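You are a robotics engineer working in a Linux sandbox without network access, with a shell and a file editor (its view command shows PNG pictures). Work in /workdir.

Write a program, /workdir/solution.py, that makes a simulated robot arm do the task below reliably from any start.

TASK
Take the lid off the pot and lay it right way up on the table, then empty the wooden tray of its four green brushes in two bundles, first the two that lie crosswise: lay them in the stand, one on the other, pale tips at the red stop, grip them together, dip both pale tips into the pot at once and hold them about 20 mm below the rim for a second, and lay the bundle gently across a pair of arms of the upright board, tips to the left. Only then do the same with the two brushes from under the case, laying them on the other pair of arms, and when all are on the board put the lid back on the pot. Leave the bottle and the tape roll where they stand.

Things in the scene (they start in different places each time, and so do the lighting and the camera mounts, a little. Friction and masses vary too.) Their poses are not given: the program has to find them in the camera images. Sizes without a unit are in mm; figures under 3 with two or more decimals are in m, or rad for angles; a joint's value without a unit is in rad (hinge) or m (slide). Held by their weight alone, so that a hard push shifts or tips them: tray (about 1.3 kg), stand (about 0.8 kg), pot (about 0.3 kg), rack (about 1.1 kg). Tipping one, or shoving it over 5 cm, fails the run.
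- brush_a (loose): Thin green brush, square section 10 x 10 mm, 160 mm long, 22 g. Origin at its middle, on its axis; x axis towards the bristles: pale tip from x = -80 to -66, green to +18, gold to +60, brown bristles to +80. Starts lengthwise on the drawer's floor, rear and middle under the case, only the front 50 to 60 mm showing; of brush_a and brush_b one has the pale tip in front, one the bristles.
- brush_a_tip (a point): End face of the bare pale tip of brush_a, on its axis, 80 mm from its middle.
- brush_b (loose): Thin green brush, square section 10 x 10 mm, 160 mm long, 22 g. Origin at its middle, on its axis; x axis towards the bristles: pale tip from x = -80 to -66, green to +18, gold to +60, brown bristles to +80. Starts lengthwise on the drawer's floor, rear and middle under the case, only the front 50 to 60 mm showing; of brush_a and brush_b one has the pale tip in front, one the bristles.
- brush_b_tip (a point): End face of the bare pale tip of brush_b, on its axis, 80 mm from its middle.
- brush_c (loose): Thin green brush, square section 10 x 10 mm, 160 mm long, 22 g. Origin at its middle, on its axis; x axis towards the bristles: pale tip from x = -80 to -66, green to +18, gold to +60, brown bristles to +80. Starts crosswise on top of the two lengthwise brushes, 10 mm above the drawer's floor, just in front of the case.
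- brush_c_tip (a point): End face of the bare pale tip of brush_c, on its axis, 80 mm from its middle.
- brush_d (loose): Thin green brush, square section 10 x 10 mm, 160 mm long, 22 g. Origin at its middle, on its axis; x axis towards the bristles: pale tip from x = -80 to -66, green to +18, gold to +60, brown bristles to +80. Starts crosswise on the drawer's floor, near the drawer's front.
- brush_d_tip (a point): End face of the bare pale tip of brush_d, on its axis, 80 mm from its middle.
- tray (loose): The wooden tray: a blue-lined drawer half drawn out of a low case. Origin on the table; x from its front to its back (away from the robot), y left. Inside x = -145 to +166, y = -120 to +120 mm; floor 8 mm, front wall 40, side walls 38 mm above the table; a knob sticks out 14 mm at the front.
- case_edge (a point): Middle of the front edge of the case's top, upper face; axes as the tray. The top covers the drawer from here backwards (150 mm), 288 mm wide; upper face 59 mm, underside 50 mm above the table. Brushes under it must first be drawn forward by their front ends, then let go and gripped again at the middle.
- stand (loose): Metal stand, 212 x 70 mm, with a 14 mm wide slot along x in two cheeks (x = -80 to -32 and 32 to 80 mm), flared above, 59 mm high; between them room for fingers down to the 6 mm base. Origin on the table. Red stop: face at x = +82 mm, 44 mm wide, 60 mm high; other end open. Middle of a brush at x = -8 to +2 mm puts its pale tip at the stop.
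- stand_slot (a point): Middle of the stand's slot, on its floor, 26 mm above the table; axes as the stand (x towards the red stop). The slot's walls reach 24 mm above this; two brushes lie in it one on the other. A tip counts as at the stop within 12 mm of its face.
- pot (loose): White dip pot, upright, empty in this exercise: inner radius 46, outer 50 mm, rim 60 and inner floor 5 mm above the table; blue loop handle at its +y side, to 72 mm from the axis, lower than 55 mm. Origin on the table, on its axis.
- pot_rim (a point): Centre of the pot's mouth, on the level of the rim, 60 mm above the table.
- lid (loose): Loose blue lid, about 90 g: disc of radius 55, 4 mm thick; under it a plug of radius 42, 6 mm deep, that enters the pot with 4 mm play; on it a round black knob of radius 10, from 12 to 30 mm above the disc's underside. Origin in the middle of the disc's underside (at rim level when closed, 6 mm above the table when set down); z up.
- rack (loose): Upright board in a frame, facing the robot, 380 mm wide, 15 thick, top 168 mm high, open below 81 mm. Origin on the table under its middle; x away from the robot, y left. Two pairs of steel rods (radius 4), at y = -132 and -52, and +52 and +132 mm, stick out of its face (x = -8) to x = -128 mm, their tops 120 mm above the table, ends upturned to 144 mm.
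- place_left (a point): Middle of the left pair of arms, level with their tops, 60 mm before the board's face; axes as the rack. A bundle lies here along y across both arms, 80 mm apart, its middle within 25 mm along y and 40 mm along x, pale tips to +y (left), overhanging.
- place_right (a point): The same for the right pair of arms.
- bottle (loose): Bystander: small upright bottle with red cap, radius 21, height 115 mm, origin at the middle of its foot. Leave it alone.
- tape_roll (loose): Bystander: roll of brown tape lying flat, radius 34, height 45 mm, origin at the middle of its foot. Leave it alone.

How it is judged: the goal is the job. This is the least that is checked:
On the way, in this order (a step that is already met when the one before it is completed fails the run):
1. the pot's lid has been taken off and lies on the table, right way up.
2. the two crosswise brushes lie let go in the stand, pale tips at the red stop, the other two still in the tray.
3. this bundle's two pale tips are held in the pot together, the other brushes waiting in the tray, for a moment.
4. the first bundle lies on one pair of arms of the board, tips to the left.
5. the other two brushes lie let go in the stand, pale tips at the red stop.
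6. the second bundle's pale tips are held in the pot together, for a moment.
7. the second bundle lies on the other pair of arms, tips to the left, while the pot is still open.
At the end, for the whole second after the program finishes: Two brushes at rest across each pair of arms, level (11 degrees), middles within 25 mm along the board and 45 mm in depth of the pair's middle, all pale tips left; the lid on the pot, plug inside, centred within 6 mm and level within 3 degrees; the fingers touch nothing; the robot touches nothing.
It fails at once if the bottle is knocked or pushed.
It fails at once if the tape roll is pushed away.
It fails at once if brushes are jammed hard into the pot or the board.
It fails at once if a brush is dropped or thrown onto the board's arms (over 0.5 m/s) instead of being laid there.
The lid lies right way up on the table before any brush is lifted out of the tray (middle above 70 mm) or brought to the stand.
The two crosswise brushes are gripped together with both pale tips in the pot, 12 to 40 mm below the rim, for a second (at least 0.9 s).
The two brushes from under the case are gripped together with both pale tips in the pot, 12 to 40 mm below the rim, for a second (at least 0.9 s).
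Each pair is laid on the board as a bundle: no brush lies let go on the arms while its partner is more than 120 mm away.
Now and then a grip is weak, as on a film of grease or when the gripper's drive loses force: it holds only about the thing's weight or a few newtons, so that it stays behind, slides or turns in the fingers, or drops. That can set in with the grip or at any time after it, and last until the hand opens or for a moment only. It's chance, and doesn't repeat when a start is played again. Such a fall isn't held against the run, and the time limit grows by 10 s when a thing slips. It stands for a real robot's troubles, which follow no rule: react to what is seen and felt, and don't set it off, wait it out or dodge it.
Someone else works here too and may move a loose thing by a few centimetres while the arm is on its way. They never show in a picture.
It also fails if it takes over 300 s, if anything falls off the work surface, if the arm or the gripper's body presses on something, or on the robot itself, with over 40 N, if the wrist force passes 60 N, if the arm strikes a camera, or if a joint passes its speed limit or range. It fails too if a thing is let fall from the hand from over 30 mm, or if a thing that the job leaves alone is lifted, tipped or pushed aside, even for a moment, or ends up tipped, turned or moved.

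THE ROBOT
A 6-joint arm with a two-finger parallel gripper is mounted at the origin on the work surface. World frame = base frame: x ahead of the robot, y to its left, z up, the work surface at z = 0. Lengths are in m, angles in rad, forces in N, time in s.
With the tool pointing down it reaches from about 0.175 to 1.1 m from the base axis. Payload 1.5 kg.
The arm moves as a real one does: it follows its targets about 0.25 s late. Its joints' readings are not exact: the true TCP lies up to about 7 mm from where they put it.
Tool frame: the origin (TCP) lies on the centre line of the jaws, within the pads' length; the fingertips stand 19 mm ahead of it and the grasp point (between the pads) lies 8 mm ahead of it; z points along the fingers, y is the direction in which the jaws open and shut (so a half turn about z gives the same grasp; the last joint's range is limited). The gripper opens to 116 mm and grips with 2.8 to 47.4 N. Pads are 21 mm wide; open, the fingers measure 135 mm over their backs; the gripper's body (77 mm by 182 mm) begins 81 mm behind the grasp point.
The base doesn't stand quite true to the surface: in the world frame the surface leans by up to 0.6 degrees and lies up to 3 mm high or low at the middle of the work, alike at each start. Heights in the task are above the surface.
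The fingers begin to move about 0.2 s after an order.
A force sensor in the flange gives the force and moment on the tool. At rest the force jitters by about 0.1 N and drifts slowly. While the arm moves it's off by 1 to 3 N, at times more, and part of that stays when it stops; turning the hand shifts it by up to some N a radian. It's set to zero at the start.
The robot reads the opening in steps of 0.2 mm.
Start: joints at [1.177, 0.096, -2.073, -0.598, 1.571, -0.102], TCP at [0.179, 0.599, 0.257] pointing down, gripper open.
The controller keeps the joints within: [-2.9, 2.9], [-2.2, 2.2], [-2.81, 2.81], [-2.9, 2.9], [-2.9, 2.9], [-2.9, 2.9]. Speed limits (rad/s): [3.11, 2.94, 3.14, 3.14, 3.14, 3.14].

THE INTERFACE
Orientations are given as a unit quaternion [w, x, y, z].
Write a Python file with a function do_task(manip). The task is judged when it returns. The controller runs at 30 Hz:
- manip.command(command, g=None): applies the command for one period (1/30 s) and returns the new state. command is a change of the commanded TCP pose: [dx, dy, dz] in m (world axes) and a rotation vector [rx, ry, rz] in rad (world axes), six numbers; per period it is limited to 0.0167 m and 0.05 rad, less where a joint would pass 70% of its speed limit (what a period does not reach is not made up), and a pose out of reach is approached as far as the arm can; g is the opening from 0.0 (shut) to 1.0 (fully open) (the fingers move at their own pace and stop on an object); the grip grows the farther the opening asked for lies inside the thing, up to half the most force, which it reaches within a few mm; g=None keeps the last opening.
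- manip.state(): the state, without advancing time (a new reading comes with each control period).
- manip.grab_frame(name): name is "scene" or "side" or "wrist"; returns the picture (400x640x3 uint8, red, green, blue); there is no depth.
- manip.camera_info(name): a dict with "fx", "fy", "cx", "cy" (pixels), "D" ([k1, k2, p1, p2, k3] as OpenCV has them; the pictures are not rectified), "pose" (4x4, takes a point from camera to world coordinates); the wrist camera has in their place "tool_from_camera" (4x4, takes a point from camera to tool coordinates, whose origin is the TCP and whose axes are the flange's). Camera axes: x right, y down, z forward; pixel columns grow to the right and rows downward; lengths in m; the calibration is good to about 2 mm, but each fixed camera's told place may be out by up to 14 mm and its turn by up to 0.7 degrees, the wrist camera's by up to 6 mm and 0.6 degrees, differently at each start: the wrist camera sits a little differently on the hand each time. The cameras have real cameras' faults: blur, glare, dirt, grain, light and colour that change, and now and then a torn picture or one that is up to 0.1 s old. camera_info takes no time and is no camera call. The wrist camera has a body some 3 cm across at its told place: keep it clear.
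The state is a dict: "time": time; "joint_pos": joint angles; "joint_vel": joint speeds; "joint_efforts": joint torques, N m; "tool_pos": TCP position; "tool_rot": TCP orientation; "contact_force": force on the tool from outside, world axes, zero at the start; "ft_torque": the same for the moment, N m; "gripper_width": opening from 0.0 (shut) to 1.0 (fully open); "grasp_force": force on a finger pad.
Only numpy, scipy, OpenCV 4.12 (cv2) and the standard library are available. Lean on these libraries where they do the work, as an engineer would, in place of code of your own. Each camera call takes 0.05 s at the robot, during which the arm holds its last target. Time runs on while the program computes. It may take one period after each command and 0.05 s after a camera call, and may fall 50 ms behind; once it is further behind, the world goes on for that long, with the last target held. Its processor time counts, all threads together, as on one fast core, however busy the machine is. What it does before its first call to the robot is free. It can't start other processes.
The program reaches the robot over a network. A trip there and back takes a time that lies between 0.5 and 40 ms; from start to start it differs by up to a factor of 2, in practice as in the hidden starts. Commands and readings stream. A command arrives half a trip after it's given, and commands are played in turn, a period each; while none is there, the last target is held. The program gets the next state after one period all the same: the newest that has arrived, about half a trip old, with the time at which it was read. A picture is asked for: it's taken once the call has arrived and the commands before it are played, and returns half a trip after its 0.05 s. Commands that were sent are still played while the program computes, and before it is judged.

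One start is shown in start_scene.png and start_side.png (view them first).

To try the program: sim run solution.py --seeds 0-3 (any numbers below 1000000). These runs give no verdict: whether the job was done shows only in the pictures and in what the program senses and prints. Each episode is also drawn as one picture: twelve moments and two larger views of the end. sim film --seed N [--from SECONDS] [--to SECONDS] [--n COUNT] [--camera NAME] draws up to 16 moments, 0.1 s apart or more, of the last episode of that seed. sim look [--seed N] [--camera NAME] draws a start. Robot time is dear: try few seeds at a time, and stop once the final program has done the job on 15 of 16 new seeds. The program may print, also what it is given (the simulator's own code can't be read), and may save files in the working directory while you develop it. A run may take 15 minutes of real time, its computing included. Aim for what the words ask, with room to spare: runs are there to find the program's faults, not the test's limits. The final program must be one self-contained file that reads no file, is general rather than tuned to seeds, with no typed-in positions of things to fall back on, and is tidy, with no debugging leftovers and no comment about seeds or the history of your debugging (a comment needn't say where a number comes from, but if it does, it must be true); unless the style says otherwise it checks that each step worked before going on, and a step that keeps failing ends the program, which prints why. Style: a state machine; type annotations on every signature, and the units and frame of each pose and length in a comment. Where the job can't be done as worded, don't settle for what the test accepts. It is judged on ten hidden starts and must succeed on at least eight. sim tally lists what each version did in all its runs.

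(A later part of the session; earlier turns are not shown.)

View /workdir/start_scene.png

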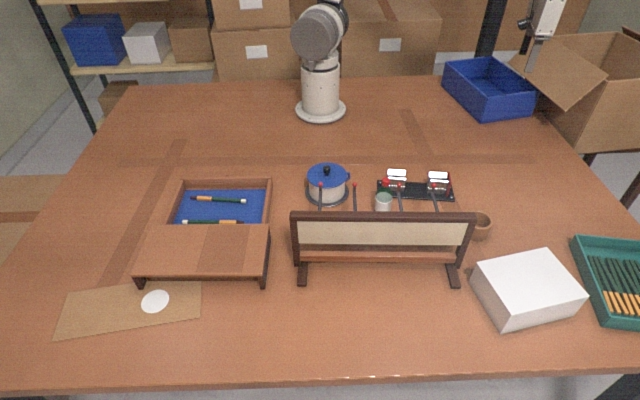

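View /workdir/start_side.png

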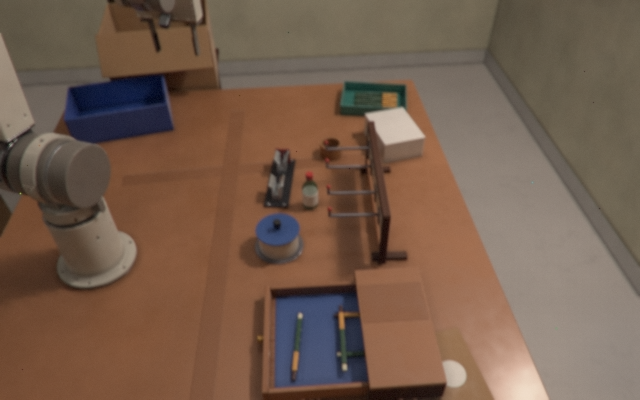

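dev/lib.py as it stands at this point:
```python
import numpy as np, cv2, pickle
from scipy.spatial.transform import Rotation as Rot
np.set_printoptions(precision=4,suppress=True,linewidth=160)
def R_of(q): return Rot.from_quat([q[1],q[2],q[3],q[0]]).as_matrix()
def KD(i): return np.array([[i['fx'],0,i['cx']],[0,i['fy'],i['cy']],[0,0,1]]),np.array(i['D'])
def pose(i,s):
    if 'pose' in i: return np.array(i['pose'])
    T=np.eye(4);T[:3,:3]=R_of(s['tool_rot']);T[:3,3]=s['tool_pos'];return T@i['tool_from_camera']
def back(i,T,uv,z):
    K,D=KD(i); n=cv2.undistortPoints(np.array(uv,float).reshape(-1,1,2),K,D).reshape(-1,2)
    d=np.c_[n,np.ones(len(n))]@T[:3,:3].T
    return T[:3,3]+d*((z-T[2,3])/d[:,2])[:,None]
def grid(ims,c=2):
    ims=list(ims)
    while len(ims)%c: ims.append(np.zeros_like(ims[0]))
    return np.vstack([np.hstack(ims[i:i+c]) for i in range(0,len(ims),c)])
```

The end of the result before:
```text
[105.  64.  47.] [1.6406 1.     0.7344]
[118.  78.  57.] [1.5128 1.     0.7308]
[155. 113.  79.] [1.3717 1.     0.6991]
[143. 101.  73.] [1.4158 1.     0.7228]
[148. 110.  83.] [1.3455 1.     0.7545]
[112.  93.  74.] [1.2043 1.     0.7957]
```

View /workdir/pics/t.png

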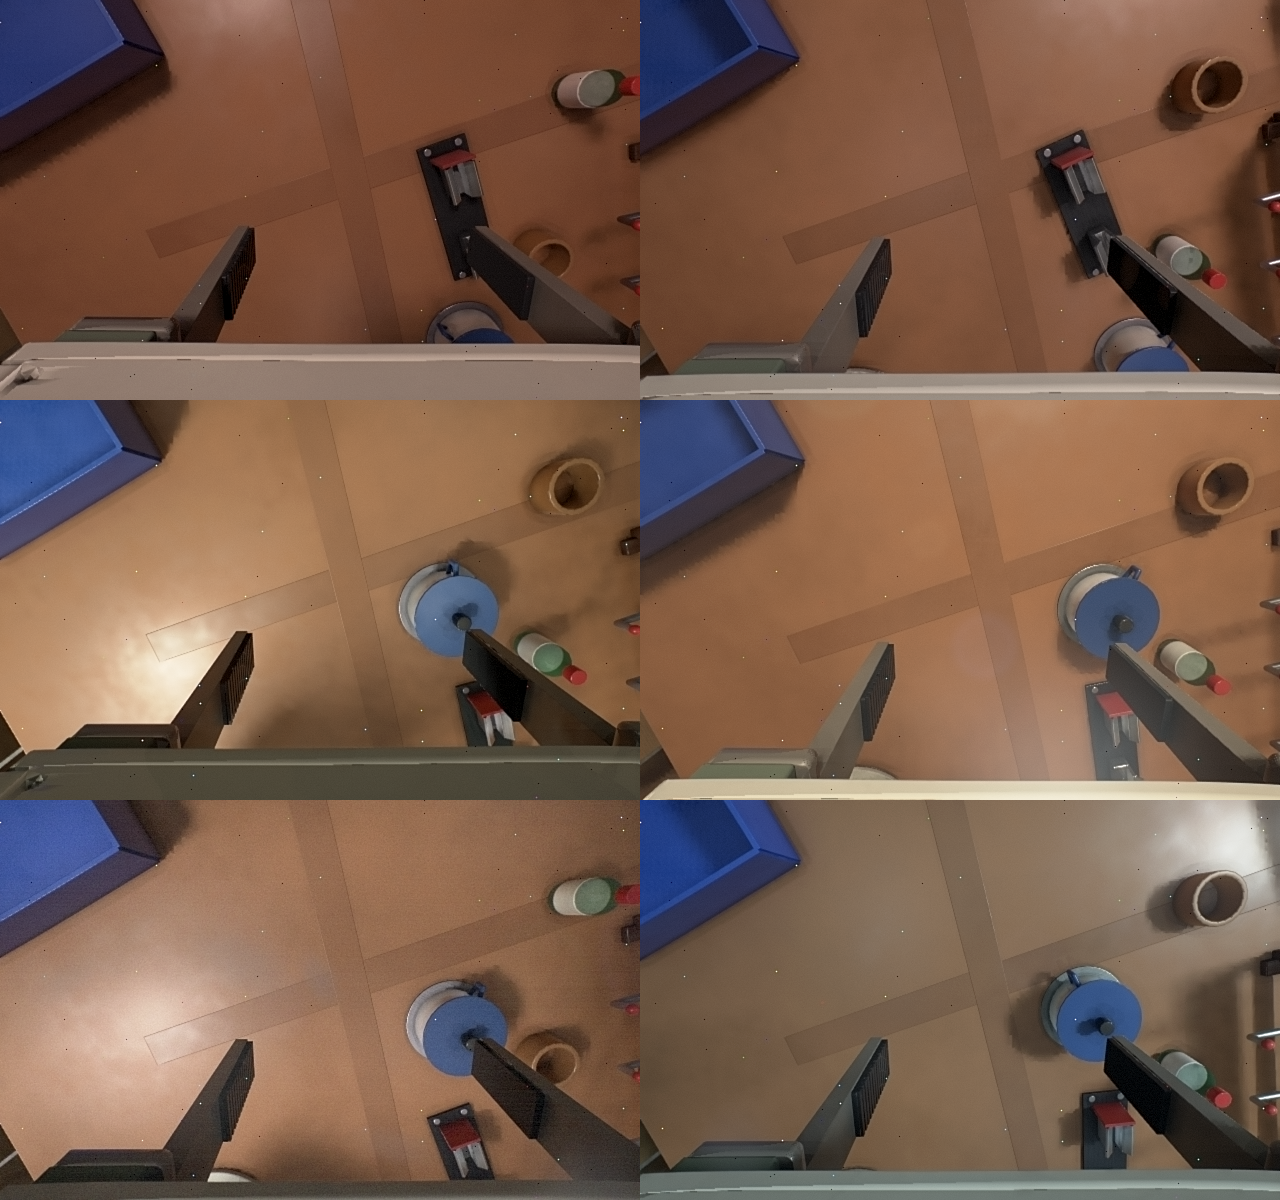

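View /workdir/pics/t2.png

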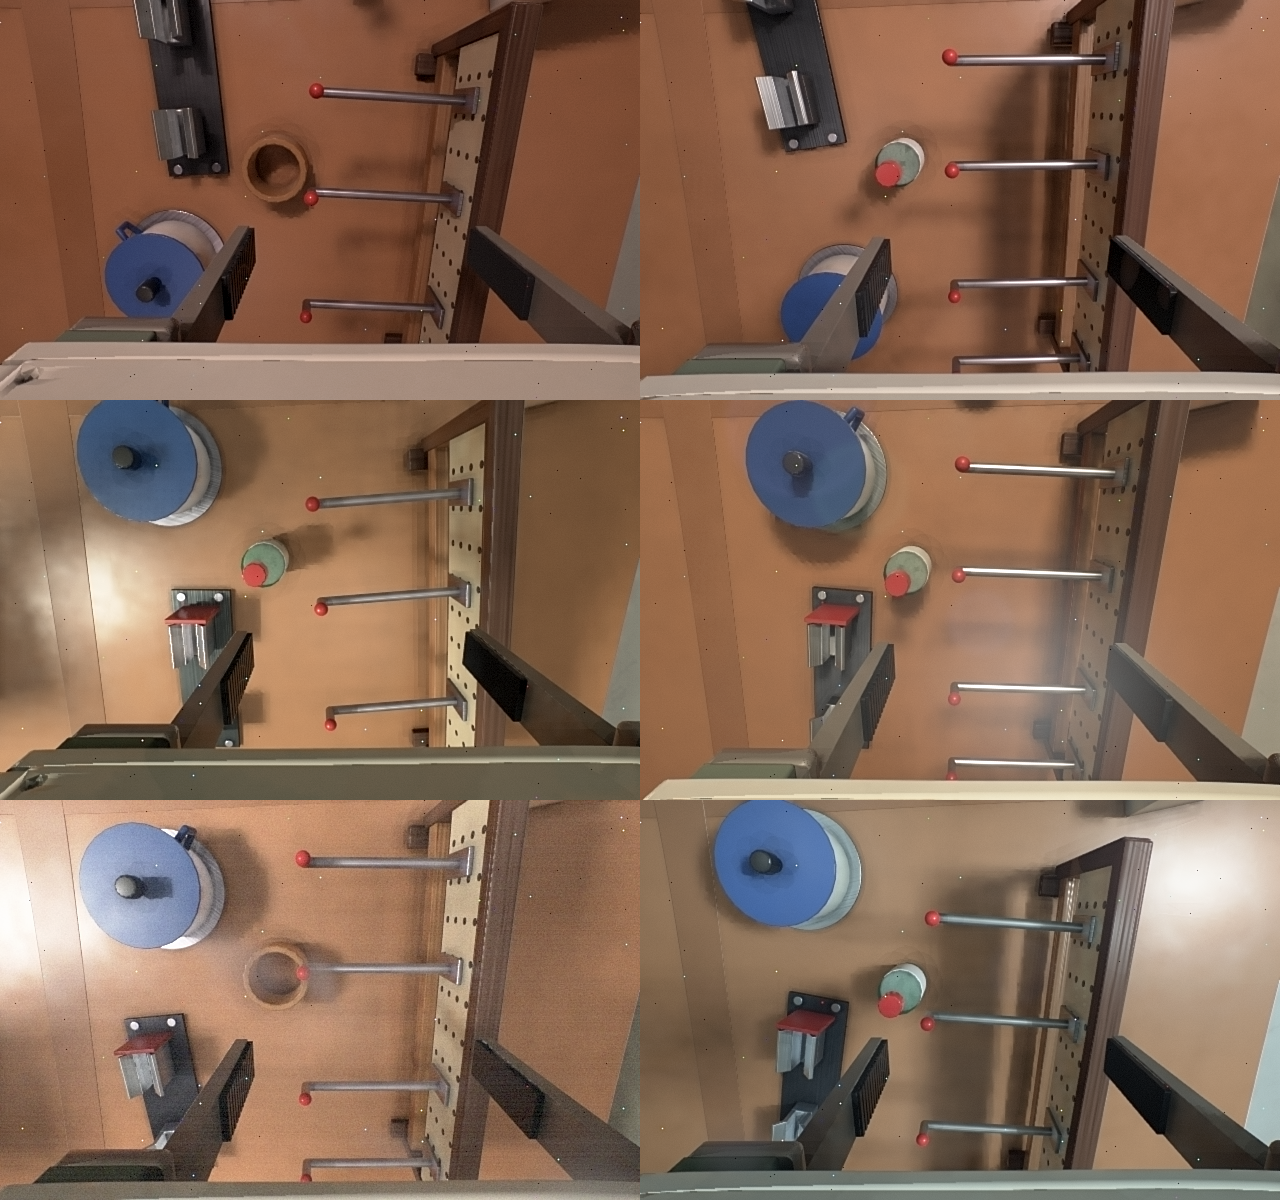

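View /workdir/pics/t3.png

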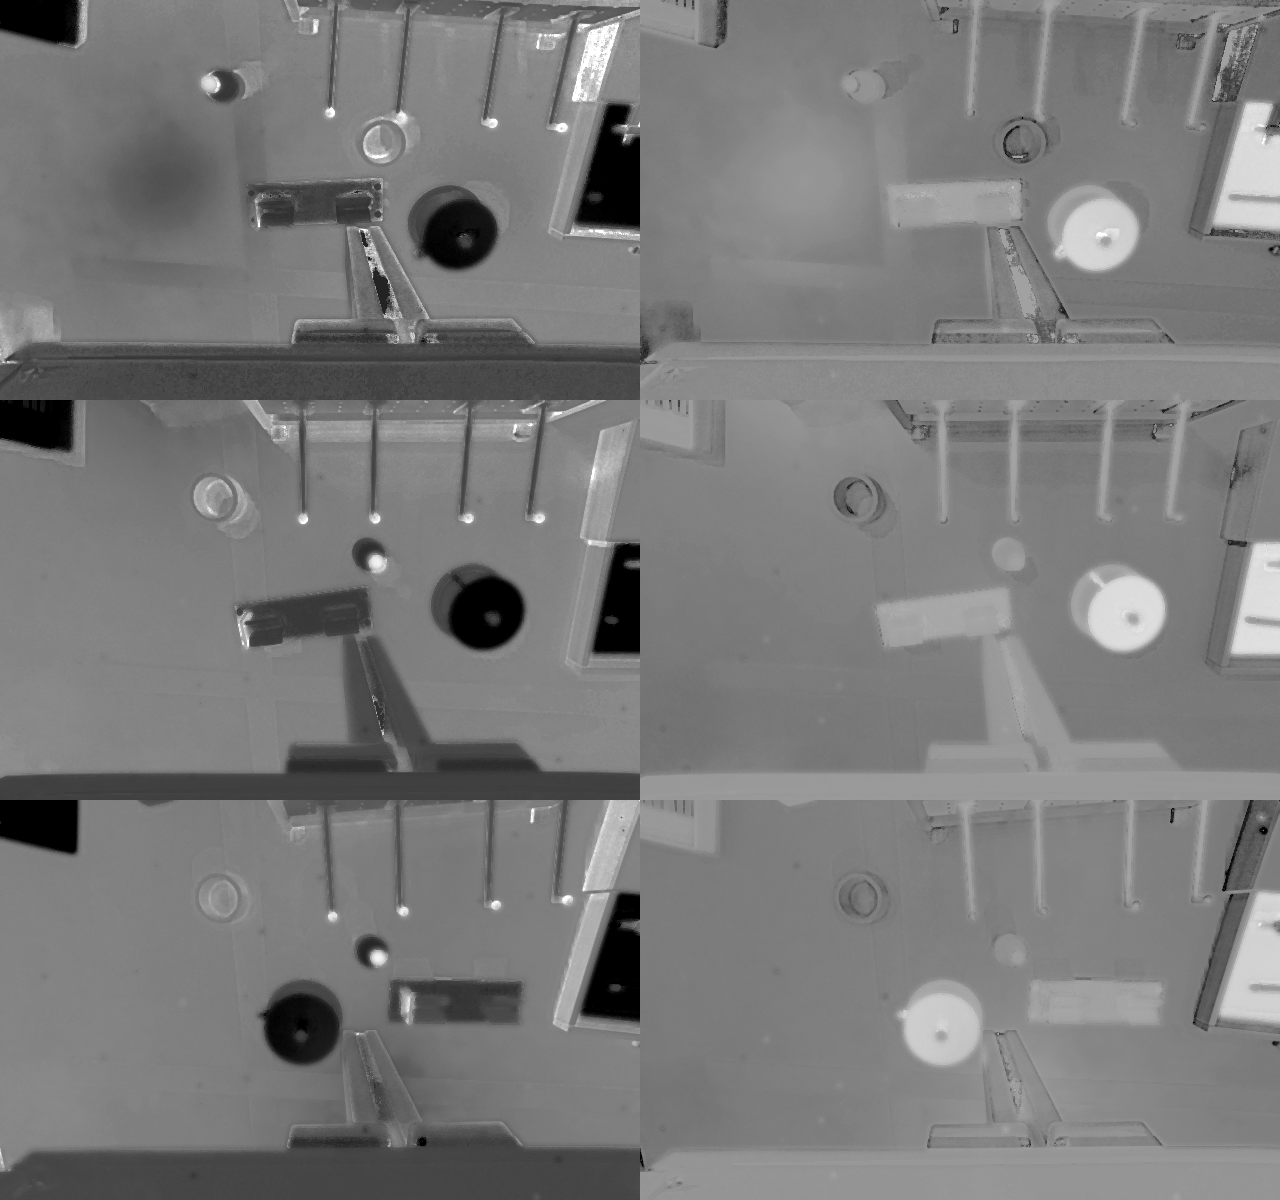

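```bash
cd /workdir && cat > dev/geo.py <<'EOF'
import sys,glob;sys.path.insert(0,'dev')
from lib import *
D=[pickle.load(open(f,'rb')) for f in sorted(glob.glob('data/p3_*'))]
for d in D:
    for t in (8.8,9.9):
        p,s=min(d[2],key=lambda e:abs(e[1]['time']-t)); print(t,s['tool_pos'],end=' ')
    print([round(f[2]['gripper_width'],3) for f in d[1]])
def ortho(i,f,c,half,z,res):
    K,Dd=KD(i);T=np.linalg.inv(pose(i,f[2]))
    g=np.arange(-half,half,res);X,Y=np.meshgrid(c[0]+g,c[1]-g)
    P=np.stack([X,Y,np.full_like(X,z)],-1).reshape(-1,3)
    uv=cv2.projectPoints(P,cv2.Rodrigues(T[:3,:3])[0],T[:3,3],K,Dd)[0].reshape(len(g),len(g),2).astype(np.float32)
    return cv2.remap(f[1][:,:,::-1],uv,None,cv2.INTER_LINEAR)
cv2.imwrite('pics/t.png',grid([d[1][4][1][:,:,::-1] for d in D]))
i=D[0][0]['wrist']
for d in D:
    f=d[1][5]; im=cv2.medianBlur(f[1],3).astype(float); T=pose(i,f[2])
    blue=(im[...,2]>im[...,0]*1.1)
    out=[]
    for row in (30,110,210):
        c=np.nonzero(blue[row])[0]; out.append((back(i,T,[c.min(),row],.008)[0],back(i,T,[c.max(),row],.05)[0]))
    a=np.array([o[0] for o in out]);b=np.array([o[1] for o in out]); u=a[0]-a[2];u/=np.linalg.norm(u);n=np.array([u[1],-u[0],0])
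    print('open',(b-a[1])@n,a[1])
# colours
pts={0:dict(green=(321,50),gold=(318,130),pale=(429,164),brown=(317,155),blue=(370,120),case=(570,150),table=(100,120)),
 1:dict(green=(276,80),gold=(270,170),pale=(279,28),brown=(267,198),blue=(330,120),case=(570,180),table=(100,120)),
 2:dict(green=(333,80),gold=(330,165),pale=(337,25),brown=(328,191),blue=(380,120),case=(570,180),table=(100,120)),
 3:dict(green=(294,80),gold=(283,172),pale=(299,33),brown=(280,198),blue=(340,120),case=(570,180),table=(100,120)),
 4:dict(green=(294,80),gold=(295,155),pale=(410,197),brown=(295,181),blue=(350,120),case=(570,180),table=(100,120)),
 5:dict(green=(311,50),gold=(303,132),pale=(415,175),brown=(298,158),blue=(360,120),case=(570,180),table=(100,120))}
for name in pts[0]:
  for k,d in enumerate(D):
    im=cv2.medianBlur(d[1][5][1],3).astype(float); w=im[:330].reshape(-1,3); w=w[(w[:,0]>w[:,1])&(w[:,1]>w[:,2])]; med=np.median(w,0)
    u,v=pts[k][name]; c=im[v-2:v+3,u-2:u+3].mean((0,1)); L=np.log(c/med)
    print(name,c.round(),np.array([L[0]-L[1],L[2]-L[1],L.mean()]).round(2))
EOF
python3 dev/geo.py
```

View /workdir/pics/t.png

```text
8.8 [ 0.452  -0.1439  0.1633] 9.9 [ 0.4307 -0.013   0.1608] [1.001, 1.001, 1.001, 0.003, 0.003, 1.001, 1.001, 1.001, 1.001]
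8.8 [ 0.452  -0.1439  0.1633] 9.9 [ 0.4307 -0.013   0.1608] [1.001, 1.001, 1.001, 0.003, 0.003, 1.001, 1.001, 1.001, 1.001]
8.8 [ 0.4464 -0.113   0.1624] 9.9 [0.4306 0.0144 0.1608] [1.001, 1.001, 1.001, 0.003, 0.003, 1.001, 1.001, 1.001, 1.001]
8.8 [ 0.447  -0.1159  0.1625] 9.9 [0.4307 0.0121 0.1608] [1.001, 1.001, 1.001, 0.003, 0.003, 1.001, 1.001, 1.001, 1.001]
8.8 [ 0.4492 -0.128   0.1629] 9.9 [ 0.4308 -0.0047  0.1608] [1.001, 1.001, 1.001, 0.003, 0.003, 1.001, 1.001, 1.001, 1.001]
8.8 [ 0.452  -0.1439  0.1633] 9.9 [ 0.4307 -0.013   0.1608] [1.001, 1.001, 1.001, 0.003, 0.003, 1.001, 1.001, 1.001, 1.001]
open [0.1862 0.1796 0.1647] [ 0.4212 -0.2971  0.008 ]
open [0.1829 0.1835 0.1841] [ 0.3797 -0.2967  0.008 ]
open [0.179  0.1786 0.1792] [ 0.4265 -0.2971  0.008 ]
open [0.1782 0.1774 0.1775] [ 0.3957 -0.2969  0.008 ]
open [0.1842 0.1841 0.1838] [ 0.4072 -0.297   0.008 ]
open [0.1846 0.1846 0.1841] [ 0.4062 -0.297   0.008 ]
green [53. 64. 51.] [-0.68  0.13 -0.36]
green [72. 91. 76.] [-0.63  0.15 -0.25]
green [ 86. 118.  93.] [-0.62  0.11 -0.33]
green [ 82. 103.  81.] [-0.58  0.08 -0.28]
green [ 96. 125. 106.] [-0.59  0.12 -0.25]
green [64. 99. 87.] [-0.65  0.13 -0.28]
gold [177. 118.  67.] [-0.07 -0.21  0.33]
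gold [209. 149.  86.] [-0.06 -0.22  0.3 ]
gold [234. 193. 113.] [-0.1  -0.19  0.23]
gold [223. 168. 100.] [-0.06 -0.2   0.28]
gold [230. 184. 120.] [-0.1  -0.15  0.2 ]
gold [203. 170. 103.] [-0.04 -0.26  0.34]
pale [184. 161. 138.] [-0.34  0.2   0.69]
pale [223. 210. 184.] [-0.34  0.2   0.69]
pale [242. 242. 214.] [-0.3   0.22  0.53]
pale [230. 220. 178.] [-0.3   0.11  0.58]
pale [250. 247. 230.] [-0.31  0.21  0.55]
pale [214. 229. 214.] [-0.28  0.18  0.7 ]
brown [61. 40. 42.] [-0.06  0.4  -0.54]
brown [77. 54. 57.] [-0.05  0.38 -0.5 ]
brown [92. 75. 74.] [-0.09  0.33 -0.53]
brown [97. 79. 76.] [-0.14  0.28 -0.34]
brown [108.  91.  99.] [-0.15  0.37 -0.34]
brown [70. 62. 70.] [-0.1   0.36 -0.48]
blue [ 54.  64. 103.] [-0.65  0.83 -0.12]
blue [ 72.  90. 138.] [-0.62  0.76 -0.06]
blue [109. 137. 176.] [-0.52  0.59  0.02]
blue [ 82.  96. 125.] [-0.51  0.58 -0.16]
blue [ 96. 116. 158.] [-0.52  0.59 -0.15]
blue [ 69. 105. 163.] [-0.63  0.69 -0.03]
case [132.  81.  57.] [ 0.01 -0.    0.06]
case [168. 113.  82.] [0.   0.01 0.12]
case [125.  90.  60.] [ 0.04 -0.07 -0.44]
case [173. 123.  89.] [-0.01 -0.01  0.06]
case [157. 113.  82.] [ 0.   -0.03 -0.21]
case [171. 141. 113.] [-0.03  0.02  0.25]
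table [123.  75.  52.] [ 0.01 -0.01 -0.02]
table [145.  95.  70.] [ 0.02  0.02 -0.04]
table [234. 213. 182.] [-0.2   0.18  0.43]
table [160. 113.  82.] [ 0.01  0.   -0.03]
table [213. 172. 148.] [-0.11  0.14  0.23]
table [126. 101.  78.] [ 0.   -0.02 -0.09]
```

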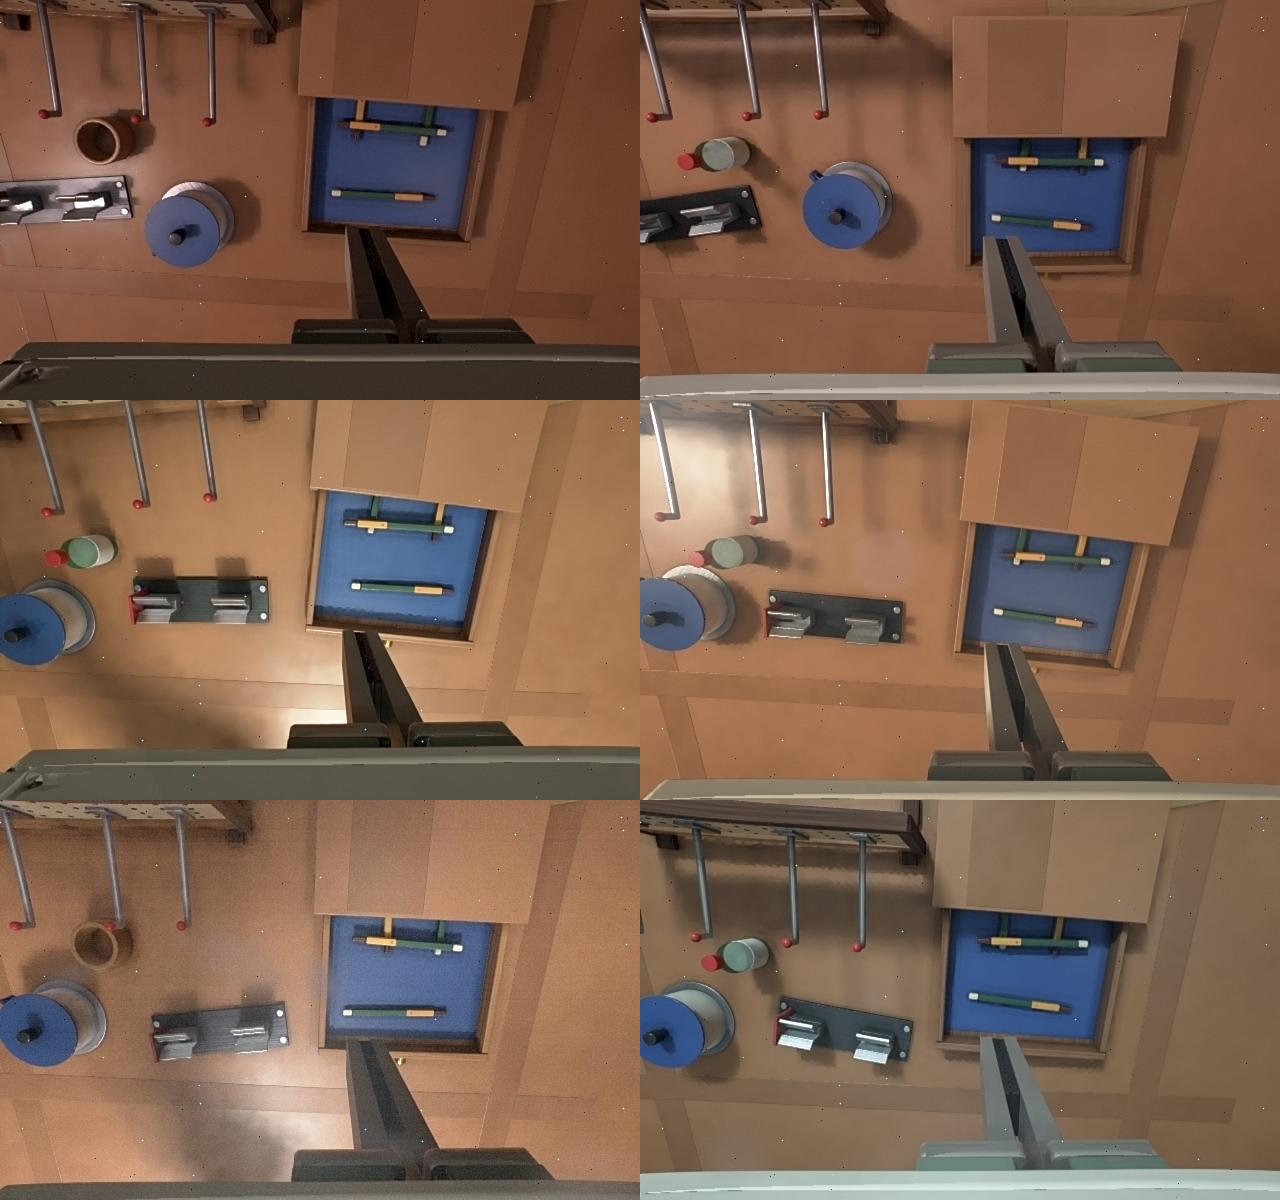

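```bash
mkdir -p /workdir/src && cd /workdir && cat > src/a_head.py <<'EOF'
"""Bundle four brushes in pairs, dip each pair in the pot and lay it on the board.

A state machine (class Job) does the task with the wrist camera and the force sensor. Each
thing is found by matching a colour template in a top-down picture and then fitting its outline
to the picture's edges; it is measured again just before the hand goes to it.

Lengths are in m, angles in rad, forces in N and times in s, unless a comment says pixels.
A pose is a 4x4 matrix that takes points from a thing's own frame to the world (base) frame,
unless a comment names another frame. Things' own frames are those of the task description.
"""
from __future__ import annotations

from collections.abc import Callable, Sequence
from dataclasses import dataclass, field, replace
from enum import Enum, auto
from functools import cached_property
from itertools import combinations
from typing import Any

import cv2
import numpy as np
from numpy.typing import ArrayLike, NDArray
from scipy.optimize import least_squares
from scipy.spatial.transform import Rotation

Array = NDArray[np.floating]

EOF
cat > src/b_geom.py <<'EOF'
# ---------------------------------------------------------------------------------------------
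# Sizes (m), each in its thing's own frame
# ---------------------------------------------------------------------------------------------
FULL_OPENING = 0.116
FINGERTIP = 0.019  # tool z of the fingertips
FINGER_THICKNESS = 0.0095  # along tool y, pad included
PAD_THICKNESS = 0.003
PAD_HALF_WIDTH = 0.0105  # along tool x

BRUSH_HALF = 0.080  # half length; the pale tip is at -x
BRUSH_SIDE = 0.010
PALE_END, GREEN_END, GOLD_END = -0.066, 0.018, 0.060  # brush x where each colour ends

TRAY_FRONT, TRAY_SIDE, TRAY_FLOOR = -0.145, 0.120, 0.008  # inside x, inside |y|, z
CASE_EDGE, CASE_UNDER, CASE_TOP = 0.035, 0.050, 0.059  # tray x (seen in pictures), z, z

STAND_HALF_X, STAND_HALF_Y, STAND_BASE = 0.106, 0.035, 0.006  # base plate
STOP_FACE, STOP_HALF_Y, STOP_TOP = 0.082, 0.022, 0.060
SLOT_FLOOR = 0.026

POT_INNER, POT_OUTER, POT_RIM = 0.046, 0.050, 0.060
LID_RADIUS, LID_THICKNESS, LID_PLUG = 0.055, 0.004, 0.006
KNOB_RADIUS, KNOB_TOP = 0.010, 0.030

ROD_Y = (-0.132, -0.052, 0.052, 0.132)
ROD_TOP = 0.120
BALL_X, BALL_Z = -0.128, 0.144  # the red balls on the rods' upturned ends
PLACES = ((-0.068, 0.092), (-0.068, -0.092))  # rack x, y of the left and the right pair of arms

BOTTLE_RADIUS, BOTTLE_TOP = 0.021, 0.115


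class Failure(Exception):
    """A step did not work; the text says why."""


# ---------------------------------------------------------------------------------------------
# Poses
# ---------------------------------------------------------------------------------------------
def make_pose(position: ArrayLike, yaw: float = 0.0, pitch: float = 0.0, roll: float = 0.0) -> Array:
    """Pose at `position` (m), turned about z, then its own y, then its own x (rad)."""
    pose = np.eye(4)
    pose[:3, :3] = Rotation.from_euler("ZYX", [yaw, pitch, roll]).as_matrix()
    pose[:3, 3] = position
    return pose


def transform(pose: Array, points: ArrayLike) -> Array:
    """Points (m) given in the pose's own frame, in its parent frame."""
    return np.asarray(points, float) @ pose[:3, :3].T + pose[:3, 3]


def local(pose: Array, points: ArrayLike) -> Array:
    """Points (m) given in the pose's parent frame, in its own frame."""
    return (np.asarray(points, float) - pose[:3, 3]) @ pose[:3, :3]


def yaw_of(pose: Array) -> float:
    """Heading (rad) of the pose's x axis."""
    return float(np.arctan2(pose[1, 0], pose[0, 0]))


def pitch_of(pose: Array) -> float:
    """How far (rad) the pose's x axis points below the horizontal."""
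    return float(-np.arcsin(pose[2, 0]))


def wrap(angle: float) -> float:
    """The same angle within -pi..pi."""
    return (angle + np.pi) % (2 * np.pi) - np.pi


def gap(a: Array, b: Array) -> float:
    """Horizontal distance (m) between two poses."""
    return float(np.linalg.norm(a[:2, 3] - b[:2, 3]))


def ramp(values: Array, zero_at: float, one_at: float) -> Array:
    """Soft threshold from 0 to 1."""
    return np.clip((values - zero_at) / (one_at - zero_at), 0.0, 1.0)


EOF
cat > src/c_view.py <<'EOF'
# ---------------------------------------------------------------------------------------------
# Pictures
# ---------------------------------------------------------------------------------------------
TABLE_TINT = np.array([0.35, 0.0, -0.28], np.float32)  # log colour of the wood under white light


@dataclass
class View:
    """A rectified wrist picture and where it was taken."""

    image: NDArray[np.uint8]
    intrinsics: Array  # 3x3, pixels
    tool: Array  # pose of the tool
    mount: Array  # pose of the camera in the tool frame
    opening: float  # m between the pads

    @cached_property
    def camera(self) -> Array:
        """Pose of the camera."""
        return self.tool @ self.mount

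    @cached_property
    def cues(self) -> dict[str, Array]:
        """Per-pixel evidence for each colour, with the light's colour taken from the wood."""
        rgb = cv2.GaussianBlur(self.image.astype(np.float32), (0, 0), 0.7)
        some = rgb[:320:4, ::4].reshape(-1, 3)
        wood = some[(some[:, 0] > some[:, 1]) & (some[:, 1] > some[:, 2])]
        table = np.median(wood if len(wood) > 100 else some, axis=0)
        balanced = rgb * (np.exp(TABLE_TINT) / np.maximum(table, 1.0))
        r, g, b = cv2.split(cv2.log(balanced + 0.03))
        light = (r + g + b) / 3
        lit = ramp(light, -1.7, -1.2)
        blue = ramp(b - np.maximum(r, g), 0.08, 0.28)
        green = ramp(g - np.maximum(r, b), 0.02, 0.12)
        grey = ramp(b - r, -0.42, -0.15) * (1 - blue)
        return {
            "blue": blue * lit,
            "green": green * lit,
            "red": ramp(r - np.maximum(g, b), 0.42, 0.80) * ramp(b - g, -0.28, -0.16) * lit,
            "gold": ramp(g - b, 0.30, 0.42) * ramp(r - g, 0.50, 0.38) * ramp(light, -0.35, 0.05),
            "grey": grey,
            "pale": ramp(b - r, -0.45, -0.28) * (1 - blue) * ramp(light, 0.0, 0.35),
            "light": balanced.mean(axis=2),
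            "colour": balanced,
        }

    @cached_property
    def clear(self) -> Array:
        """1 where the picture shows the scene, 0 where the hand hides it."""
        mask = np.ones(self.image.shape[:2], np.float32)
        inner, outer = self.opening / 2 - 0.001, self.opening / 2 + FINGER_THICKNESS + 0.001
        boxes = [((-0.039, 0.040), (-0.091, 0.091), (-0.080, -0.073))]  # tool x, y, z ranges
        for side in (-1, 1):
            boxes.append(((-0.012, 0.012), (side * inner, side * outer), (-0.073, FINGERTIP + 0.001)))
            boxes.append(((-0.020, 0.020), (side * inner, side * (outer + 0.030)), (-0.073, -0.050)))
        for box in boxes:
            self.blank(mask, transform(self.tool, np.stack(np.meshgrid(*box), -1).reshape(-1, 3)))
        return mask

    def blank(self, mask: Array, corners: Array) -> None:
        """Zero `mask` behind the convex body with these corners (world, m)."""
        cv2.fillConvexPoly(mask, cv2.convexHull(self.project(corners).round().astype(np.int32)), 0.0)

    def project(self, points: ArrayLike) -> Array:
        """Pixels of world points (m)."""
        rays = local(self.camera, points) @ self.intrinsics.T
        return rays[..., :2] / np.maximum(rays[..., 2:], 1e-3)

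    def unproject(self, pixels: ArrayLike, height: float) -> Array:
        """World points (m) at world z = `height` that show at these pixels."""
        pixels = np.atleast_2d(pixels)
        rays = np.c_[pixels, np.ones(len(pixels))] @ np.linalg.inv(self.intrinsics).T @ self.camera[:3, :3].T
        return self.camera[:3, 3] + rays * (height - self.camera[2, 3]) / rays[:, 2:]

    def sees(self, points: ArrayLike) -> NDArray[np.bool_]:
        """Which world points (m) are in the picture and not behind the hand."""
        return sample(self.clear, self.project(np.atleast_2d(points))[None])[0] > 0.99

    def evidence(self, cue: str, points: ArrayLike) -> float:
        """Mean of a cue over those of the world points (m) that can be seen; 0 if none can."""
        points = np.atleast_2d(points)
        values = sample(self.cues[cue], self.project(points)[None])[0][self.sees(points)]
        return float(values.mean()) if len(values) else 0.0

    def top_down(self, picture: Array, corner: Array, height: float, cell: float, size: tuple[int, int]) -> Array:
        """Resample on the plane at world z = `height`: columns along x, rows along y, from `corner` (m)."""
        grid = np.array([[cell, 0, corner[0]], [0, cell, corner[1]], [0, 0, height], [0, 0, 1]])
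        homography = self.intrinsics @ np.linalg.inv(self.camera)[:3] @ grid
        return cv2.warpPerspective(picture, homography, size, flags=cv2.INTER_LINEAR | cv2.WARP_INVERSE_MAP)


def sample(picture: Array, pixels: Array) -> Array:
    """Values at a two-dimensional array of pixels; 0 outside the picture."""
    return cv2.remap(picture, pixels.astype(np.float32), None, cv2.INTER_LINEAR)


# ---------------------------------------------------------------------------------------------
# Coarse search: colour templates in top-down pictures
# ---------------------------------------------------------------------------------------------
@dataclass(frozen=True)
class Patch:
    """A level area of a template that scores `weight` times the mean of a cue over it."""

    cue: str
    height: float  # z in the thing's frame, m
    polygon: Array  # corners, x and y in the thing's frame, m
    weight: float


def rectangle(x0: float, x1: float, y0: float, y1: float) -> Array:
    """Corners (m), anticlockwise."""
    return np.array([[x0, y0], [x1, y0], [x1, y1], [x0, y1]])


def circle(radius: float, count: int = 48) -> Array:
    """Points (m) round the origin, anticlockwise, the first repeated at the end."""
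    angles = np.linspace(0, 2 * np.pi, count + 1)
    return radius * np.c_[np.cos(angles), np.sin(angles)]


def ring(inner: float, outer: float) -> Array:
    """Polygon (m) of the area between two circles."""
    return np.r_[circle(outer), circle(inner)[::-1]]


@dataclass
class Scores:
    """Best template score and its yaw for each cell of a top-down grid."""

    score: Array
    yaw: Array  # rad
    corner: Array  # world position (m) of the thing's origin in cell (0, 0)
    cell: float  # m

    def best(self) -> tuple[Array, float]:
        """Pose and score of the best match."""
        row, column = np.unravel_index(np.argmax(self.score), self.score.shape)
        position = self.corner + self.cell * np.array([column, row, 0])
        return make_pose(position, self.yaw[row, column]), float(self.score[row, column])

    def positions(self) -> Array:
        """World position (m) of each cell."""
        rows, columns = np.indices(self.score.shape)
        return self.corner + self.cell * np.dstack([columns, rows, 0 * rows])


def match(views: Sequence[View], template: Sequence[Patch], centre: ArrayLike, reach: ArrayLike,
          yaws: ArrayLike, cell: float) -> Scores:
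    """Score a template with its origin within `reach` (m in x and y) of `centre` (world, m)."""
    centre = np.asarray(centre, float)
    margin = int(max(np.linalg.norm(patch.polygon, axis=1).max() for patch in template) / cell) + 1
    cells = np.ceil(np.broadcast_to(reach, 2) / cell).astype(int)
    size = tuple(int(n) for n in 2 * (cells + margin) + 1)
    corner = centre[:2] - (cells + margin) * cell
    layers = {}
    for cue, height in {(patch.cue, patch.height) for patch in template}:
        plane = (corner, centre[2] + height, cell, size)
        seen = sum(view.top_down(view.clear, *plane) for view in views)
        total = sum(view.top_down(view.clear * view.cues[cue], *plane) for view in views)
        layers[cue, height] = total / np.maximum(seen, 1.0)
    yaws = np.atleast_1d(yaws)
    scores = []
    for yaw in yaws:
        turn = make_pose((0, 0, 0), yaw)[:2, :2]
        kernels = {key: np.zeros((2 * margin + 1,) * 2, np.float32) for key in layers}
        for patch in template:
            corners = np.round(16 * (patch.polygon @ turn.T / cell + margin)).astype(np.int32)
            area = cv2.fillPoly(np.zeros((2 * margin + 1,) * 2, np.float32), [corners], 1.0, shift=4)
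            kernels[patch.cue, patch.height] += area * (patch.weight / area.sum())
        scores.append(sum(cv2.matchTemplate(layers[key], kernels[key], cv2.TM_CCORR) for key in layers))
    return Scores(np.max(scores, axis=0), yaws[np.argmax(scores, axis=0)], centre - np.r_[cells * cell, 0.0], cell)


# ---------------------------------------------------------------------------------------------
# Fine measurement: outlines fitted to edges
# ---------------------------------------------------------------------------------------------
@dataclass(frozen=True)
class Edge:
    """A line of an outline. Its cue falls from left to right of it, seen from above.

    The cue "colour" stands for any change of colour, either way.
    """

    cue: str
    points: Array  # in the thing's frame, m


def line(cue: str, start: ArrayLike, end: ArrayLike, count: int) -> Edge:
    """A straight edge of `count` points between two points (thing's frame, m)."""
    return Edge(cue, np.linspace(start, end, count))


def hoop(cue: str, radius: float, height: float) -> Edge:
    """A level circle round the thing's z axis (m), with the cue inside."""
    points = circle(radius, 72)
    return Edge(cue, np.c_[points, np.full(len(points), height)])


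def find_edge(view: View, edge: Edge, pose: Array, reach: float, masked: bool) -> tuple[Array, Array, Array, int]:
    """Search `reach` pixels to both sides of an edge of the thing at `pose`.

    Returns the points that were found (thing's frame, m), their pixels, the edge's normals
    there, and how many points were in view.
    """
    pixels = view.project(transform(pose, edge.points))
    tangents = np.gradient(pixels, axis=0)
    normals = np.c_[-tangents[:, 1], tangents[:, 0]] / np.linalg.norm(tangents, axis=1, keepdims=True)
    steps = np.arange(-reach - 1, reach + 1.01, 0.25)
    probes = pixels[:, None] + steps[:, None] * normals[:, None]
    in_view = sample(view.clear if masked else np.ones_like(view.clear), probes).min(axis=1) > 0.99
    profile = sample(view.cues[edge.cue], probes)
    fall = profile[:, :-8] - profile[:, 8:]
    if edge.cue == "colour":
        fall = np.linalg.norm(fall, axis=2)
    steps = steps[4:-4]
    peak = np.argmax(fall * np.exp(-0.5 * (steps / reach) ** 2), axis=1)
    height = fall[np.arange(len(peak)), peak]
    crest = np.maximum(fall - 0.7 * height[:, None], 0) * (np.abs(steps - steps[peak, None]) <= 2)
    offset = crest @ steps / np.maximum(crest.sum(axis=1), 1e-9)
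    found = in_view & (height > 0.07) & (np.abs(steps[peak]) < reach)
    return edge.points[found], (pixels + offset[:, None] * normals)[found], normals[found], int(in_view.sum())


def fit(sights: Sequence[tuple[View, Sequence[Edge]]], pose: Array, slack: ArrayLike,
        reaches: Sequence[float] = (6, 3, 2.5), masked: bool = True) -> tuple[Array, float]:
    """Move `pose` until the outlines lie on the pictures' edges.

    `slack` is how far the pose may be out along (m) and about (rad) its own x, y and z.
    Returns the pose and the share of the outline in view that lies on an edge.
    """
    slack = np.asarray(slack, float)
    change = np.zeros(6)  # in units of the slack

    def moved(amount: Array) -> Array:
        x, y, z, roll, pitch, yaw = amount * slack
        return pose @ make_pose((x, y, z), yaw, pitch, roll)

    def misses(amount: Array) -> Array:
        trial = moved(amount)
        pixel_errors = [((view.project(transform(trial, points)) - pixels) * normals).sum(axis=1)
                        for view, points, pixels, normals in found]
        return np.concatenate(pixel_errors + [amount])

    def loss(squares: Array) -> Array:
        """Cauchy loss on the pixel errors, plain squares on the change of pose."""
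        rho = np.array([np.log1p(squares), 1 / (1 + squares), -1 / (1 + squares) ** 2])
        rho[:, -6:] = [squares[-6:], np.ones(6), np.zeros(6)]
        return rho

    for reach in reaches:
        found, total = [], 0
        for view, outline in sights:
            results = [find_edge(view, edge, moved(change), reach, masked) for edge in outline]
            found.append((view, *(np.concatenate([result[i] for result in results]) for i in range(3))))
            total += sum(result[3] for result in results)
        change = least_squares(misses, change, loss=loss, f_scale=reach / 3, max_nfev=12).x
    return moved(change), float((np.abs(misses(change)[:-6]) < 1.2).sum() / max(total, 20))


EOF
cat > dev/t_fing.py <<'EOF'
import sys,glob;sys.path.insert(0,'dev')
import lib,pickle
exec(''.join(open(f'src/{n}.py').read() for n in ('a_head','b_geom','c_view')))
D=[pickle.load(open(f,'rb')) for f in sorted(glob.glob('data/p3_*'))]
def mk(d,k,mount=None,ident=False):
    i=d[0]['wrist'];K,Dd=lib.KD(i);f=d[1][k];s=f[2]
    T=np.eye(4)
    if not ident: T[:3,:3]=lib.R_of(s['tool_rot']);T[:3,3]=s['tool_pos']
    return View(cv2.undistort(cv2.medianBlur(f[1],3),K,Dd),K,T,i['tool_from_camera'] if mount is None else mount,s['gripper_width']*.116)
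def fingers(w,hx=.0105,t=.0095,ph=.0105,pz=.019,pt=.003,taper=0):
    E=[]
    for s in (-1,1):
        i,o=s*w/2,s*(w/2+t)
        E+=[line('colour',(hx,o,.017),(hx,o+s*taper,-.035),20),line('colour',(hx,o-s*.001,.019),(hx,i+s*(pt+.0005),.019),6)]
        if w>.06: E+=[line('colour',(ph-.002,i,pz),(-ph+.001,i,pz),10),line('colour',(-ph,i,pz-.002),(-ph,i,-.02),14)]
    return E
if __name__=='__main__':
  out=[]
  for d in D:
    vs=[mk(d,k,ident=True) for k in (1,3,4,5,7)]
    S=[(v,fingers(v.opening)) for v in vs]
    # coarse
    best=None
    P,q=fit(S,np.eye(4),[.004,.004,.004,.006,.006,.006],(16,10,6,3,2.5),masked=False)
    print(P[:3,3]*1000,np.degrees(Rotation.from_matrix(P[:3,:3]).as_rotvec()),q)
    res=[]
    for j,e in enumerate(S[0][1]):
        r=[]
        for v,o in (S[0],S[3],S[4]):
            p,px,n,_=find_edge(v,o[j],P,3,False); r+=list(((px-v.project(transform(P,p)))*n).sum(1))
        res.append(np.median(r) if r else np.nan)
    print('   ',np.round(res,2))
    v=vs[4];im=cv2.resize(v.image[200:360,150:560,::-1],None,fx=3,fy=3,interpolation=cv2.INTER_CUBIC)
    for e in S[4][1]:
        for u in v.project(transform(P,e.points)): cv2.circle(im,(int((u[0]-150+.5)*3),int((u[1]-200+.5)*3)),1,(0,255,0),-1)
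    out.append(im)
  cv2.imwrite('pics/t.png',np.vstack(out[:3]))
EOF
python3 dev/t_fing.py
```

View /workdir/pics/t.png

```text
[-2.7643  2.4859  5.1968] [-0.0951 -0.0644 -0.9618] 0.45792079207920794
    [-0.01  0.23  2.77   nan  0.05  2.47 -0.05  1.69]
[-6.7754  1.4156  0.8139] [ 0.0183 -0.078  -1.5541] 0.43316831683168316
    [-0.1  -2.38   nan -0.98 -0.03  1.84  0.02 -0.2 ]
[ 2.4776 -0.3169  4.6225] [-0.0844 -0.3737 -0.5016] 0.8935643564356436
    [-0.51 -0.14  0.12  0.27  0.64  0.06 -0.09 -0.86]
[-3.257   0.5773  0.7597] [-0.4724 -0.4059  0.156 ] 0.9084158415841584
    [-0.12 -0.2   0.13  0.08  0.5  -0.07 -0.   -0.76]
[ 0.8719  1.3702 -4.2082] [-0.108  -0.4834 -0.3212] 0.9133663366336634
    [-0.43 -0.51  0.11  0.2   0.48  0.06 -0.09 -1.01]
[ 1.1538 -1.7587 -1.8288] [-0.0095 -0.4586 -0.2422] 0.8514851485148515
    [-0.37 -0.05  0.03  0.28  0.81 -0.13 -0.02 -0.87]
```

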